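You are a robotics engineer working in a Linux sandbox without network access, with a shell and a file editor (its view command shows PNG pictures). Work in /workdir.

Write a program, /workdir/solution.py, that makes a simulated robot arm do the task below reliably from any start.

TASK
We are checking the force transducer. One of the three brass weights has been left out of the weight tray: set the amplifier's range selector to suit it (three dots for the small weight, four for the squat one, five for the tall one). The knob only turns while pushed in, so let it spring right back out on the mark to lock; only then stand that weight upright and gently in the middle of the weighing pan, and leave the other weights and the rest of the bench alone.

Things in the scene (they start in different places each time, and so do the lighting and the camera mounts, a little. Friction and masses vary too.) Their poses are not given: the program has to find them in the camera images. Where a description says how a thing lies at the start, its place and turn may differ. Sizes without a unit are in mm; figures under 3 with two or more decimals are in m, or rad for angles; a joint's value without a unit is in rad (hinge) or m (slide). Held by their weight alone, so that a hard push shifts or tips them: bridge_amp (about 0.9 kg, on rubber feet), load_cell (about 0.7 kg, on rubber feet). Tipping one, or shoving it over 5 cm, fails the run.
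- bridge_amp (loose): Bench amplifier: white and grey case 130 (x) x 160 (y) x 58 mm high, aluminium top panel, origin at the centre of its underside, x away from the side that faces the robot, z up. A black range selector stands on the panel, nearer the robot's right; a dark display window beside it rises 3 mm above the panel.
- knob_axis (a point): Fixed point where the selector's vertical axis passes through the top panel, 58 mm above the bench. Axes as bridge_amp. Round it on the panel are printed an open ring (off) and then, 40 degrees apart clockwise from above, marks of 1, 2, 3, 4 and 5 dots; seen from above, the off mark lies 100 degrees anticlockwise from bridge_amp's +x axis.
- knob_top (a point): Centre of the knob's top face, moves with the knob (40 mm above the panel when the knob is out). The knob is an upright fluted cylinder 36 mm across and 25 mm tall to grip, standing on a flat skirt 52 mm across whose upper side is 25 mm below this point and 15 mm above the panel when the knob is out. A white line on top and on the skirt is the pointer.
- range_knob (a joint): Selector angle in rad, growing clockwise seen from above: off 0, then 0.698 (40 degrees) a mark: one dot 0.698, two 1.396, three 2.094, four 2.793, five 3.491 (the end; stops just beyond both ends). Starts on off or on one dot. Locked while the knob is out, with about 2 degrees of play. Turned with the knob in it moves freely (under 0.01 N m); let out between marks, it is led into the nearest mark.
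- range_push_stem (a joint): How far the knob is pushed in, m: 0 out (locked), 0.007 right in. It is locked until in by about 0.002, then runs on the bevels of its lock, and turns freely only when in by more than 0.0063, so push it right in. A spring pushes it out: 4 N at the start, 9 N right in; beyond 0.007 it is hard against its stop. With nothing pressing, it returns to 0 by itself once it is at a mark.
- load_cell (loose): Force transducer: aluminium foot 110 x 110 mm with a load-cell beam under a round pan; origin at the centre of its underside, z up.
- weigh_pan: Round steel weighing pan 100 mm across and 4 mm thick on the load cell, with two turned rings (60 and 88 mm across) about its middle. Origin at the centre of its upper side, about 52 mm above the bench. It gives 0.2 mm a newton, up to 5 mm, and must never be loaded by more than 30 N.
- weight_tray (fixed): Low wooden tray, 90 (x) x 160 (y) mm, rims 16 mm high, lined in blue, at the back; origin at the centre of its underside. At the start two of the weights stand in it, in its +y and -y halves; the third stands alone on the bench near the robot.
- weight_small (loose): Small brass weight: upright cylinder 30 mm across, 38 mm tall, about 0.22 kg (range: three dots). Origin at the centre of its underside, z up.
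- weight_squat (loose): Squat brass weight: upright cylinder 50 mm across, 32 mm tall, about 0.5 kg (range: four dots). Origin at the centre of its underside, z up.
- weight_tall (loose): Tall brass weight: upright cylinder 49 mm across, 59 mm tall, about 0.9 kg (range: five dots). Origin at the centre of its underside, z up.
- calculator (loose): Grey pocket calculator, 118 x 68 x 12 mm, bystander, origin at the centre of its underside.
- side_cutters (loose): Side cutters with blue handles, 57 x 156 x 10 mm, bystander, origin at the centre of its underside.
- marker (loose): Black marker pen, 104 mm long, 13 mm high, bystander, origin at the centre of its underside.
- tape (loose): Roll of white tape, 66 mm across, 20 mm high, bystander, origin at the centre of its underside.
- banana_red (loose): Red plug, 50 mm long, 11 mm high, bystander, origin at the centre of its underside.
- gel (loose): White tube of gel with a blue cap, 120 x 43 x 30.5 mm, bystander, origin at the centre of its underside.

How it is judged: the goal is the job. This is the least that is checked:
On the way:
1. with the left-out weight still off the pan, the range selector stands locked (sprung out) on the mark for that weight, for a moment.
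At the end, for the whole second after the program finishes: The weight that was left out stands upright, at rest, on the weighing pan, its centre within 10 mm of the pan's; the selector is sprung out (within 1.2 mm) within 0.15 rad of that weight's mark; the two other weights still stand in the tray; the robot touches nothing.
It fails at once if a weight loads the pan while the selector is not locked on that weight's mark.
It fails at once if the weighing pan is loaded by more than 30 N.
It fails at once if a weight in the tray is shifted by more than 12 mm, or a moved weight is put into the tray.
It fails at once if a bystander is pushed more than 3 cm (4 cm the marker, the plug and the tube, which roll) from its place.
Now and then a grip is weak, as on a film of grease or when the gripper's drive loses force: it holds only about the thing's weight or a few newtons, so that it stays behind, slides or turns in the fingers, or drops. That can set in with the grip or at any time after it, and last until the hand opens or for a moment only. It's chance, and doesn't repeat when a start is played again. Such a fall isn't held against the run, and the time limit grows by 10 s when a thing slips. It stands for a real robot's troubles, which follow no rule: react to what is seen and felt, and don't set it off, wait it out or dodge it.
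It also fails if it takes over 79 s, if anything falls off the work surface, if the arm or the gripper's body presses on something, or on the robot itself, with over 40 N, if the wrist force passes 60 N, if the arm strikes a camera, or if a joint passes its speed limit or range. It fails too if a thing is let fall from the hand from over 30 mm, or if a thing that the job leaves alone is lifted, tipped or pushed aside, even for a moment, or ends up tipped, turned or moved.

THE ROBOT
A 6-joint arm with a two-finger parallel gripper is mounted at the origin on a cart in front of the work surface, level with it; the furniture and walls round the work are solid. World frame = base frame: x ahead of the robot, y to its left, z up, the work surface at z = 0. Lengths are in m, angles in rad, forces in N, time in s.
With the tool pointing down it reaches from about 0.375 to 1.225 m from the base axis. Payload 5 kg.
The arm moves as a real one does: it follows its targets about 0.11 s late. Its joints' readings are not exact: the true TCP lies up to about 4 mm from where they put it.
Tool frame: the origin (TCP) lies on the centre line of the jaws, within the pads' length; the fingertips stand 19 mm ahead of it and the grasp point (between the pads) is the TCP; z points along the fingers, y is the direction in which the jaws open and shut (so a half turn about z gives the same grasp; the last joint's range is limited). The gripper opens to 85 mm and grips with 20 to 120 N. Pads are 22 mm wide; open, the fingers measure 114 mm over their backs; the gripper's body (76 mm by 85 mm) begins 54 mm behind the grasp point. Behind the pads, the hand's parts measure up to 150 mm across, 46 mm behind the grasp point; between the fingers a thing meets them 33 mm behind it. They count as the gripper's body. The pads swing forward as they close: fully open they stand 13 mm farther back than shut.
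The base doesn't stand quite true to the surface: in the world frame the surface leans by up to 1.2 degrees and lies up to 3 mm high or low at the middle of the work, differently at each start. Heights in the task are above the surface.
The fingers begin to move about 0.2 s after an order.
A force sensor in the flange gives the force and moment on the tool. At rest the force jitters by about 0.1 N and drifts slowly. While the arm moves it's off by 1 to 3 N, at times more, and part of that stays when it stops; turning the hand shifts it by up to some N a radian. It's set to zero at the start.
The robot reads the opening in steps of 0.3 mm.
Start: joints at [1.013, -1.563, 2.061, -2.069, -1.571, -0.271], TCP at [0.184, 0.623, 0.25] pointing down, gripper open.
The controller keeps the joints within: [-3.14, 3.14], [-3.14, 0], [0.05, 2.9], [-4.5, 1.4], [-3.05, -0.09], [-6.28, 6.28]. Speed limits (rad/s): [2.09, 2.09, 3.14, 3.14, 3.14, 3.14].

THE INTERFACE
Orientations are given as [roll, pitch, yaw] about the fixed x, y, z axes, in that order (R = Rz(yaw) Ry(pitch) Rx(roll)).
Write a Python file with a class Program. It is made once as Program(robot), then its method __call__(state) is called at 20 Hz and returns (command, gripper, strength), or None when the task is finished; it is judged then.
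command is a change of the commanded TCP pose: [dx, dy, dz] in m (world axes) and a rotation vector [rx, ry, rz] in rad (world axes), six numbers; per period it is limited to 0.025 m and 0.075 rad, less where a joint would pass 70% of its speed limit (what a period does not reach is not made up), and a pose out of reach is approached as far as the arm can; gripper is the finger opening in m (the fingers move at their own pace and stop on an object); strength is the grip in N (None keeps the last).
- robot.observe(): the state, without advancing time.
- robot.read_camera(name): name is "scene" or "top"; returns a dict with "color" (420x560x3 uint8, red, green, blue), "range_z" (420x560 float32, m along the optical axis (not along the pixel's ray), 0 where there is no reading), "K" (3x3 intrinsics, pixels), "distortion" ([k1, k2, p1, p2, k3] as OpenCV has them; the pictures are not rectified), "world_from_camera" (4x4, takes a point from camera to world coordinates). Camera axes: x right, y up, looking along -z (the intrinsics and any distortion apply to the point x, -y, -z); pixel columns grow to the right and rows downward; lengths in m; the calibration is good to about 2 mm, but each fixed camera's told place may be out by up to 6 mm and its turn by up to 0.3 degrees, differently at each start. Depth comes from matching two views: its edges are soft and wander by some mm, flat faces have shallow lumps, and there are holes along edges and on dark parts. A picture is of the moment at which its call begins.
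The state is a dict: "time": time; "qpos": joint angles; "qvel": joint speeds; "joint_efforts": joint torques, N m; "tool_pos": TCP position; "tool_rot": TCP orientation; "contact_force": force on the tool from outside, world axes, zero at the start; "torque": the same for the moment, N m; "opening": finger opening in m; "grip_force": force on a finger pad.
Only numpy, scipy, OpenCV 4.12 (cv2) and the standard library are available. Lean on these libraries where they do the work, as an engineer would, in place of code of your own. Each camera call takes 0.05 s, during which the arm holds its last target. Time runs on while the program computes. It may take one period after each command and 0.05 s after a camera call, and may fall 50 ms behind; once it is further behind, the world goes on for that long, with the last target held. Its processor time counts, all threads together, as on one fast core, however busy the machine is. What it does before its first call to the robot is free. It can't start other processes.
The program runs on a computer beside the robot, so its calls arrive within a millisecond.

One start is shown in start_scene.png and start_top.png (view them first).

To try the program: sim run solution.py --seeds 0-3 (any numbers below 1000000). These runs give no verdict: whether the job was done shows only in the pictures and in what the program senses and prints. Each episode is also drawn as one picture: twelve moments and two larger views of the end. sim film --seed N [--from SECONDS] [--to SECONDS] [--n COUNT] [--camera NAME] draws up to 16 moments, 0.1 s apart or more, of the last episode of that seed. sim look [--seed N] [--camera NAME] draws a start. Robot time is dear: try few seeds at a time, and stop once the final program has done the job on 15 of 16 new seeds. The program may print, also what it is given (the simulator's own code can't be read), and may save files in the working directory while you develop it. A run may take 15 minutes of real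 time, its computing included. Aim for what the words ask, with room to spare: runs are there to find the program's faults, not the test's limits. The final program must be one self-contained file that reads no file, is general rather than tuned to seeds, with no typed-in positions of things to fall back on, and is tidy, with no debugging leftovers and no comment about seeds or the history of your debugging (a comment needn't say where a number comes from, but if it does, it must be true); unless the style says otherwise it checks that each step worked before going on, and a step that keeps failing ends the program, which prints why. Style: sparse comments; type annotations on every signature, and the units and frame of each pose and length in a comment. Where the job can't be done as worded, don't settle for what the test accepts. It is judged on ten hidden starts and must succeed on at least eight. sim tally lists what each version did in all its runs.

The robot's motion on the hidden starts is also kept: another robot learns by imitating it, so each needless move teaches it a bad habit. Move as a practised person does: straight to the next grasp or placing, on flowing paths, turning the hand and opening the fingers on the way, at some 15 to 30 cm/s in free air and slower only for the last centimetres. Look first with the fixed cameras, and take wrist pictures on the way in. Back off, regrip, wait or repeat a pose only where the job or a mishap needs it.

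View /workdir/start_scene.png

View /workdir/start_top.png

```bash
cd /workdir; ls -la; sim --help; sim run --help; sim look --help; sim film --help; nproc; python3 -V; python3 -c "import matplotlib; print('mpl')"
```

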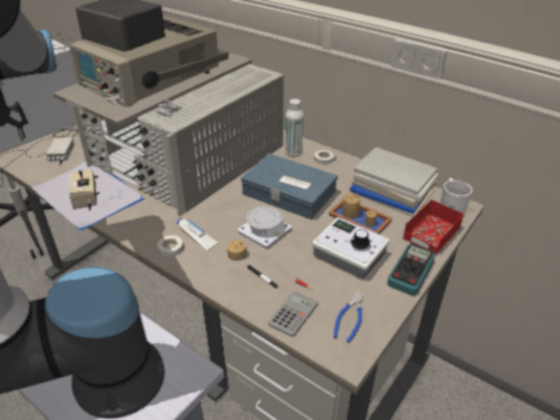

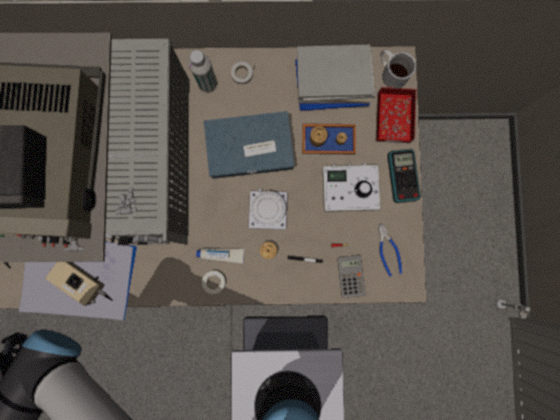

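```text
total 720
drwxr-xr-x  3 agent agent   4096 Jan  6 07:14 .
drwxr-xr-x 23 root  root    4096 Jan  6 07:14 ..
drwxr-xr-x  2 agent agent   4096 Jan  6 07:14 pics
-rw-r--r--  1 agent agent 323086 Jan  1  1970 start_scene.png
-rw-r--r--  1 agent agent 398487 Jan  1  1970 start_top.png
usage: sim [-h] {run,look,film,tally} ...

positional arguments:
  {run,look,film,tally}

options:
  -h, --help            show this help message and exit
usage: sim run [-h] [--seeds SEEDS] [--film] program

positional arguments:
  program

options:
  -h, --help     show this help message and exit
  --seeds SEEDS
  --film
usage: sim look [-h] [--seed SEED] [--camera CAMERA]

options:
  -h, --help       show this help message and exit
  --seed SEED
  --camera CAMERA
usage: sim film [-h] [--seed SEED] [--from START] [--to STOP] [--n N]
                [--camera CAMERA]

options:
  -h, --help       show this help message and exit
  --seed SEED
  --from START
  --to STOP
  --n N
  --camera CAMERA
4
Python 3.13.15
Traceback (most recent call last):
  File "<string>", line 1, in <module>
    import matplotlib; print('mpl')
    ^^^^^^^^^^^^^^^^^
ModuleNotFoundError: No module named 'matplotlib'
```

```bash
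cd /workdir; mkdir -p data; cat > grab.py <<'E'
import numpy as np, pickle, glob, os
class Program:
    def __init__(s, robot):
        s.r=robot
    def __call__(s, st):
        d={'state':st,'top':[s.r.read_camera('top') for _ in range(4)],'scene':[s.r.read_camera('scene') for _ in range(4)]}
        n=len(glob.glob('/workdir/data/g*.pkl'))
        import time
        fn='/workdir/data/g%d_%d.pkl'%(int(time.time()*1000)%10**9,os.getpid())
        pickle.dump(d,open(fn,'wb'))
        print(fn); print(st)
        for c in('top','scene'): print({k:v for k,v in d[c][0].items() if k not in('color','range_z')})
        return None
E
time sim run grab.py --seeds 0-7; ls data pics; sim tally
```

```text
seed 0: ran (1.7 s)
  peaks (forces smoothed over 0.04 s; joint_speed as a share of its limit): {'wrist_N': 0.02, 'joint_speed': 0.0}
  printed:
    /workdir/data/g219708109_812.pkl
    {'time': 0.0, 'qpos': array([ 1.0129945 , -1.56330289,  2.06121042, -2.06879791, -1.57080056,
           -0.27101448]), 'qvel': array([ 0.00033648, -0.0002562 , -0.00078342, -0.00049266, -0.0006373 ,
           -0.00026129]), 'joint_efforts': array([ 2.76966887e-02, -4.28325741e+01, -4.12503451e+01, -4.11485855e+00,
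           -2.18358546e-02,  2.22520013e-03]), 'tool_pos': array([0.18388531, 0.62345915, 0.25034123]), 'tool_rot': array([ 3.14156340e+00, -8.94942824e-05,  1.28400898e+00]), 'contact_force': array([0., 0., 0.]), 'torque': array([-3.11766288e-05, -4.38665128e-04,  2.65353098e-04]), 'grip_force': 0.0, 'opening': 0.085408}
    {'K': array([[477.94298699,   0.        , 286.53402476],
           [  0.        , 477.94298699, 211.63917498],
           [  0.        ,   0.        ,   1.        ]]), 'distortion': array([0.00056846, 0.        , 0.        , 0.        , 0.        ]), 'world_from_camera': array([[ 0.00264546,  0.99231921, -0.12367536,  0.40907263],
           [-0.99995477,  0.00149514, -0.009393  , -0.00158948],
           [-0.00913595,  0.12369461,  0.99227828,  1.38962415],
           [ 0.        ,  0.        ,  0.        ,  1.        ]])}
    {'K': array([[510.25683086,   0.        , 287.19469023],
           [  0.        , 510.25683086, 209.42269832],
           [  0.        ,   0.        ,   1.        ]]), 'distortion': array([-0.08989256,  0.        ,  0.        ,  0.        ,  0.        ]), 'world_from_camera': array([[ 0.58125401,  0.50784912, -0.63579324, -0.30739719],
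           [-0.8129099 ,  0.3274993 , -0.4815825 , -0.66549928],
           [-0.03634941,  0.79676438,  0.60319586,  0.89155347],
           [ 0.        ,  0.        ,  0.        ,  1.        ]])}
seed 1: ran (1.7 s)
  peaks (forces smoothed over 0.04 s; joint_speed as a share of its limit): {'wrist_N': 0.03, 'joint_speed': 0.0}
  printed:
    /workdir/data/g219708069_815.pkl
    {'time': 0.0, 'qpos': array([ 1.01300122, -1.56329674,  2.06120106, -2.06880456, -1.57079873,
           -0.27099669]), 'qvel': array([-0.0002905 ,  0.00013814, -0.00055943, -0.000173  ,  0.00118064,
            0.00061275]), 'joint_efforts': array([-9.12655976e-01, -4.14218834e+01, -4.16689675e+01, -4.15182897e+00,
           -3.03607171e-02,  4.97586398e-03]), 'tool_pos': array([0.18388457, 0.62346685, 0.250344  ]), 'tool_rot': array([ 3.14156252e+00, -9.94800013e-05,  1.28399790e+00]), 'contact_force': array([0., 0., 0.]), 'torque': array([0.00508438, 0.00338939, 0.00191585]), 'grip_force': 0.0, 'opening': 0.085408}
    {'K': array([[477.94298699,   0.        , 286.53402476],
           [  0.        , 477.94298699, 211.63917498],
           [  0.        ,   0.        ,   1.        ]]), 'distortion': array([0.00056846, 0.        , 0.        , 0.        , 0.        ]), 'world_from_camera': array([[-0.01913429,  0.99636052, -0.08306381,  0.43127729],
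           [-0.99979793, -0.0185557 ,  0.00773206,  0.00470343],
           [ 0.00616261,  0.08319498,  0.99651423,  1.38449822],
           [ 0.        ,  0.        ,  0.        ,  1.        ]])}
    {'K': array([[510.25683086,   0.        , 287.19469023],
           [  0.        , 510.25683086, 209.42269832],
           [  0.        ,   0.        ,   1.        ]]), 'distortion': array([-0.08989256,  0.        ,  0.        ,  0.        ,  0.        ]), 'world_from_camera': array([[ 0.59212604,  0.50086692, -0.63128368, -0.27653234],
           [-0.80574446,  0.35558876, -0.47363751, -0.63615992],
           [-0.01275198,  0.78910643,  0.61412411,  0.91310534],
           [ 0.        ,  0.        ,  0.        ,  1.        ]])}
seed 2: ran (1.75 s, 0.05 s of it while the program computed)
  peaks (forces smoothed over 0.04 s; joint_speed as a share of its limit): {'wrist_N': 0.02, 'joint_speed': 0.0}
  printed:
    /workdir/data/g219707828_816.pkl
    {'time': 0.0, 'qpos': array([ 1.01301026, -1.56329655,  2.06120542, -2.06879862, -1.57080591,
           -0.27099124]), 'qvel': array([-5.09603635e-04, -4.05257361e-04,  6.88515179e-04, -5.12182433e-05,
            2.73765863e-04, -4.68221823e-04]), 'joint_efforts': array([ 2.61298569e-01, -4.31721900e+01, -4.11523808e+01, -4.10600886e+00,
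           -1.69393659e-02, -3.85364254e-03]), 'tool_pos': array([0.18387848, 0.62346412, 0.25034046]), 'tool_rot': array([ 3.14155841e+00, -8.74521611e-05,  1.28400150e+00]), 'contact_force': array([0., 0., 0.]), 'torque': array([-7.80509750e-05,  7.38649081e-04,  5.57010436e-04]), 'grip_force': 0.0, 'opening': 0.085408}
    {'K': array([[477.94298699,   0.        , 286.53402476],
           [  0.        , 477.94298699, 211.63917498],
           [  0.        ,   0.        ,   1.        ]]), 'distortion': array([0.00056846, 0.        , 0.        , 0.        , 0.        ]), 'world_from_camera': array([[-0.02922011,  0.99185921, -0.12394146,  0.38967585],
           [-0.99936687, -0.03150665, -0.01652839, -0.02390926],
           [-0.02029882,  0.12338003,  0.99215187,  1.40984173],
           [ 0.        ,  0.        ,  0.        ,  1.        ]])}
    {'K': array([[510.25683086,   0.        , 287.19469023],
           [  0.        , 510.25683086, 209.42269832],
           [  0.        ,   0.        ,   1.        ]]), 'distortion': array([-0.08989256,  0.        ,  0.        ,  0.        ,  0.        ]), 'world_from_camera': array([[ 0.59510566,  0.48617315, -0.63991009, -0.31553574],
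           [-0.80361394,  0.35272525, -0.47936368, -0.66829626],
           [-0.0073413 ,  0.79951271,  0.60060431,  0.89166269],
           [ 0.        ,  0.        ,  0.        ,  1.        ]])}
seed 3: ran (1.7 s)
  peaks (forces smoothed over 0.04 s; joint_speed as a share of its limit): {'wrist_N': 0.04, 'joint_speed': 0.0}
  printed:
    /workdir/data/g219708352_817.pkl
    {'time': 0.0, 'qpos': array([ 1.01300372, -1.56329771,  2.06119865, -2.0687994 , -1.57078962,
           -0.27100025]), 'qvel': array([-0.00023961,  0.00037299,  0.0002999 ,  0.00076323, -0.00014477,
           -0.00012159]), 'joint_efforts': array([ 1.07772439e+00, -4.33118411e+01, -4.11079643e+01, -4.09563765e+00,
            2.26662110e-02, -7.78082139e-04]), 'tool_pos': array([0.18388083, 0.62346849, 0.25034548]), 'tool_rot': array([ 3.14157177e+00, -1.00197210e-04,  1.28400398e+00]), 'contact_force': array([0., 0., 0.]), 'torque': array([-0.00400265,  0.00062692,  0.00305132]), 'grip_force': 0.0, 'opening': 0.085408}
    {'K': array([[477.94298699,   0.        , 286.53402476],
           [  0.        , 477.94298699, 211.63917498],
           [  0.        ,   0.        ,   1.        ]]), 'distortion': array([0.00056846, 0.        , 0.        , 0.        , 0.        ]), 'world_from_camera': array([[-0.01231622,  0.99185665, -0.12676233,  0.38202863],
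           [-0.99987491, -0.01347432, -0.00828248, -0.0128427 ],
           [-0.00992307,  0.12664446,  0.99189854,  1.40040766],
           [ 0.        ,  0.        ,  0.        ,  1.        ]])}
    {'K': array([[510.25683086,   0.        , 287.19469023],
           [  0.        , 510.25683086, 209.42269832],
           [  0.        ,   0.        ,   1.        ]]), 'distortion': array([-0.08989256,  0.        ,  0.        ,  0.        ,  0.        ]), 'world_from_camera': array([[ 0.61838318,  0.44878551, -0.64513085, -0.32062039],
           [-0.78531609,  0.38388679, -0.48570524, -0.64932369],
           [ 0.02967973,  0.80698358,  0.58982761,  0.88531843],
           [ 0.        ,  0.        ,  0.        ,  1.        ]])}
seed 4: ran (1.7 s)
  peaks (forces smoothed over 0.04 s; joint_speed as a share of its limit): {'wrist_N': 0.02, 'joint_speed': 0.0}
  printed:
    /workdir/data/g219732342_853.pkl
    {'time': 0.0, 'qpos': array([ 1.01300266, -1.5632965 ,  2.06120345, -2.06879384, -1.57079726,
           -0.27100061]), 'qvel': array([ 1.76198135e-04,  2.28620598e-04,  8.09739984e-05, -5.53477632e-04,
           -1.32844916e-04,  1.17184946e-04]), 'joint_efforts': array([-6.69083432e-01, -4.14713307e+01, -4.16655340e+01, -4.15014842e+00,
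           -2.94124191e-02, -3.05466165e-03]), 'tool_pos': array([0.18388112, 0.62346378, 0.25034108]), 'tool_rot': array([ 3.14156751e+00, -8.70107837e-05,  1.28400327e+00]), 'contact_force': array([0., 0., 0.]), 'torque': array([ 0.00071004, -0.00132801,  0.00621443]), 'grip_force': 0.0, 'opening': 0.085408}
    {'K': array([[477.94298699,   0.        , 286.53402476],
           [  0.        , 477.94298699, 211.63917498],
           [  0.        ,   0.        ,   1.        ]]), 'distortion': array([0.00056846, 0.        , 0.        , 0.        , 0.        ]), 'world_from_camera': array([[-0.03268154,  0.99291099, -0.114279  ,  0.42678046],
           [-0.99942786, -0.03146944,  0.01239502,  0.00626721],
           [ 0.00871085,  0.11461871,  0.99337137,  1.38352197],
           [ 0.        ,  0.        ,  0.        ,  1.        ]])}
    {'K': array([[510.25683086,   0.        , 287.19469023],
           [  0.        , 510.25683086, 209.42269832],
           [  0.        ,   0.        ,   1.        ]]), 'distortion': array([-0.08989256,  0.        ,  0.        ,  0.        ,  0.        ]), 'world_from_camera': array([[ 5.90100141e-01,  5.10698456e-01, -6.25275068e-01,
            -2.85413892e-01],
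           [-8.07329774e-01,  3.72632403e-01, -4.57562815e-01,
            -6.30075425e-01],
           [-6.78871805e-04,  7.74811061e-01,  6.32192502e-01,
             9.35394793e-01],
           [ 0.00000000e+00,  0.00000000e+00,  0.00000000e+00,
             1.00000000e+00]])}
seed 5: ran (1.7 s)
  peaks (forces smoothed over 0.04 s; joint_speed as a share of its limit): {'wrist_N': 0.03, 'joint_speed': 0.0}
  printed:
    /workdir/data/g219731756_856.pkl
    {'time': 0.0, 'qpos': array([ 1.01300407, -1.56330356,  2.06120173, -2.0688095 , -1.57079601,
           -0.27100901]), 'qvel': array([ 3.26530846e-04,  7.75810322e-04, -2.81073076e-04, -6.22011593e-04,
            8.18634577e-05,  4.52293656e-05]), 'joint_efforts': array([ 6.79514524e-02, -4.32400265e+01, -4.11395856e+01, -4.09947112e+00,
           -3.37317884e-02,  2.52007583e-03]), 'tool_pos': array([0.18388244, 0.62346819, 0.25034844]), 'tool_rot': array([ 3.14156217e+00, -1.10893470e-04,  1.28401308e+00]), 'contact_force': array([0., 0., 0.]), 'torque': array([-0.00598071, -0.00210348, -0.00051024]), 'grip_force': 0.0, 'opening': 0.085408}
    {'K': array([[477.94298699,   0.        , 286.53402476],
           [  0.        , 477.94298699, 211.63917498],
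           [  0.        ,   0.        ,   1.        ]]), 'distortion': array([0.00056846, 0.        , 0.        , 0.        , 0.        ]), 'world_from_camera': array([[-0.01977404,  0.99114321, -0.13131685,  0.38550254],
           [-0.99968215, -0.02165483, -0.01290988, -0.022626  ],
           [-0.01563918,  0.13101983,  0.99125638,  1.40800134],
           [ 0.        ,  0.        ,  0.        ,  1.        ]])}
    {'K': array([[510.25683086,   0.        , 287.19469023],
           [  0.        , 510.25683086, 209.42269832],
           [  0.        ,   0.        ,   1.        ]]), 'distortion': array([-0.08989256,  0.        ,  0.        ,  0.        ,  0.        ]), 'world_from_camera': array([[ 0.57915824,  0.48787312, -0.6531122 , -0.30047824],
           [-0.81482689,  0.32171468, -0.48224144, -0.64319316],
           [-0.02515685,  0.81146749,  0.58385584,  0.8857406 ],
           [ 0.        ,  0.        ,  0.        ,  1.        ]])}
seed 6: ran (1.7 s)
  peaks (forces smoothed over 0.04 s; joint_speed as a share of its limit): {'wrist_N': 0.02, 'joint_speed': 0.0}
  printed:
    /workdir/data/g219732854_859.pkl
    {'time': 0.0, 'qpos': array([ 1.01299388, -1.56330461,  2.06120145, -2.06880218, -1.57080826,
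           -0.27099243]), 'qvel': array([-0.0004697 ,  0.00060287,  0.00034136, -0.00054448, -0.00018559,
            0.00023681]), 'joint_efforts': array([-7.62914421e-01, -4.18138626e+01, -4.15602812e+01, -4.13564262e+00,
           -3.14601146e-02,  2.48401125e-03]), 'tool_pos': array([0.1838906 , 0.62346295, 0.2503484 ]), 'tool_rot': array([ 3.14155198e+00, -1.01847716e-04,  1.28398631e+00]), 'contact_force': array([0., 0., 0.]), 'torque': array([ 0.00073973, -0.00400239,  0.00275979]), 'grip_force': 0.0, 'opening': 0.085408}
    {'K': array([[477.94298699,   0.        , 286.53402476],
           [  0.        , 477.94298699, 211.63917498],
           [  0.        ,   0.        ,   1.        ]]), 'distortion': array([0.00056846, 0.        , 0.        , 0.        , 0.        ]), 'world_from_camera': array([[ 0.02371951,  0.99438483, -0.10313197,  0.41288974],
           [-0.99970232,  0.02300295, -0.00813195, -0.0220564 ],
           [-0.00571395,  0.10329416,  0.99463444,  1.41441951],
           [ 0.        ,  0.        ,  0.        ,  1.        ]])}
    {'K': array([[510.25683086,   0.        , 287.19469023],
           [  0.        , 510.25683086, 209.42269832],
           [  0.        ,   0.        ,   1.        ]]), 'distortion': array([-0.08989256,  0.        ,  0.        ,  0.        ,  0.        ]), 'world_from_camera': array([[ 0.58145008,  0.5151511 , -0.62971036, -0.27674851],
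           [-0.81312617,  0.34205337, -0.47098337, -0.63089057],
           [-0.02723305,  0.78588729,  0.6177698 ,  0.93348417],
           [ 0.        ,  0.        ,  0.        ,  1.        ]])}
seed 7: ran (1.7 s)
  peaks (forces smoothed over 0.04 s; joint_speed as a share of its limit): {'wrist_N': 0.03, 'joint_speed': 0.0}
  printed:
    /workdir/data/g219734644_862.pkl
    {'time': 0.0, 'qpos': array([ 1.01299627, -1.5632962 ,  2.0612001 , -2.06881227, -1.57079716,
           -0.27100702]), 'qvel': array([-2.15456806e-04, -7.72312371e-05, -3.62614810e-04,  2.66983056e-04,
           -3.01989348e-04, -3.13487069e-04]), 'joint_efforts': array([ 5.79917637e-01, -4.35470961e+01, -4.10398458e+01, -4.08287173e+00,
           -1.36828644e-02, -7.55017466e-03]), 'tool_pos': array([0.1838887 , 0.62346842, 0.25034518]), 'tool_rot': array([ 3.14156186e+00, -1.07740735e-04,  1.28400329e+00]), 'contact_force': array([0., 0., 0.]), 'torque': array([ 0.00471651, -0.00164398, -0.00435477]), 'grip_force': 0.0, 'opening': 0.085408}
    {'K': array([[477.94298699,   0.        , 286.53402476],
           [  0.        , 477.94298699, 211.63917498],
           [  0.        ,   0.        ,   1.        ]]), 'distortion': array([0.00056846, 0.        , 0.        , 0.        , 0.        ]), 'world_from_camera': array([[-0.01587605,  0.99313723, -0.11587232,  0.39676266],
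           [-0.99983019, -0.01468391,  0.01113481, -0.01028373],
           [ 0.00935694,  0.11602942,  0.9932017 ,  1.37902454],
           [ 0.        ,  0.        ,  0.        ,  1.        ]])}
    {'K': array([[510.25683086,   0.        , 287.19469023],
           [  0.        , 510.25683086, 209.42269832],
           [  0.        ,   0.        ,   1.        ]]), 'distortion': array([-0.08989256,  0.        ,  0.        ,  0.        ,  0.        ]), 'world_from_camera': array([[ 0.5700612 ,  0.48130259, -0.66586638, -0.32992602],
           [-0.82133468,  0.31315743, -0.4768037 , -0.66322976],
           [-0.02096585,  0.81870644,  0.57382941,  0.87535722],
           [ 0.        ,  0.        ,  0.        ,  1.        ]])}
8 run
data:
g219707828_816.pkl
g219708069_815.pkl
g219708109_812.pkl
g219708352_817.pkl
g219731756_856.pkl
g219732342_853.pkl
g219732854_859.pkl
g219734644_862.pkl

pics:
version 1, grab.py: 8 runs, on seeds 0-7; peak wrist force 0 N, highest fall 0 mm, largest shift of a thing to be left alone 0 mm
The program as it stands hasn't run.

real	0m59.672s
user	0m0.034s
sys	0m0.004s
```

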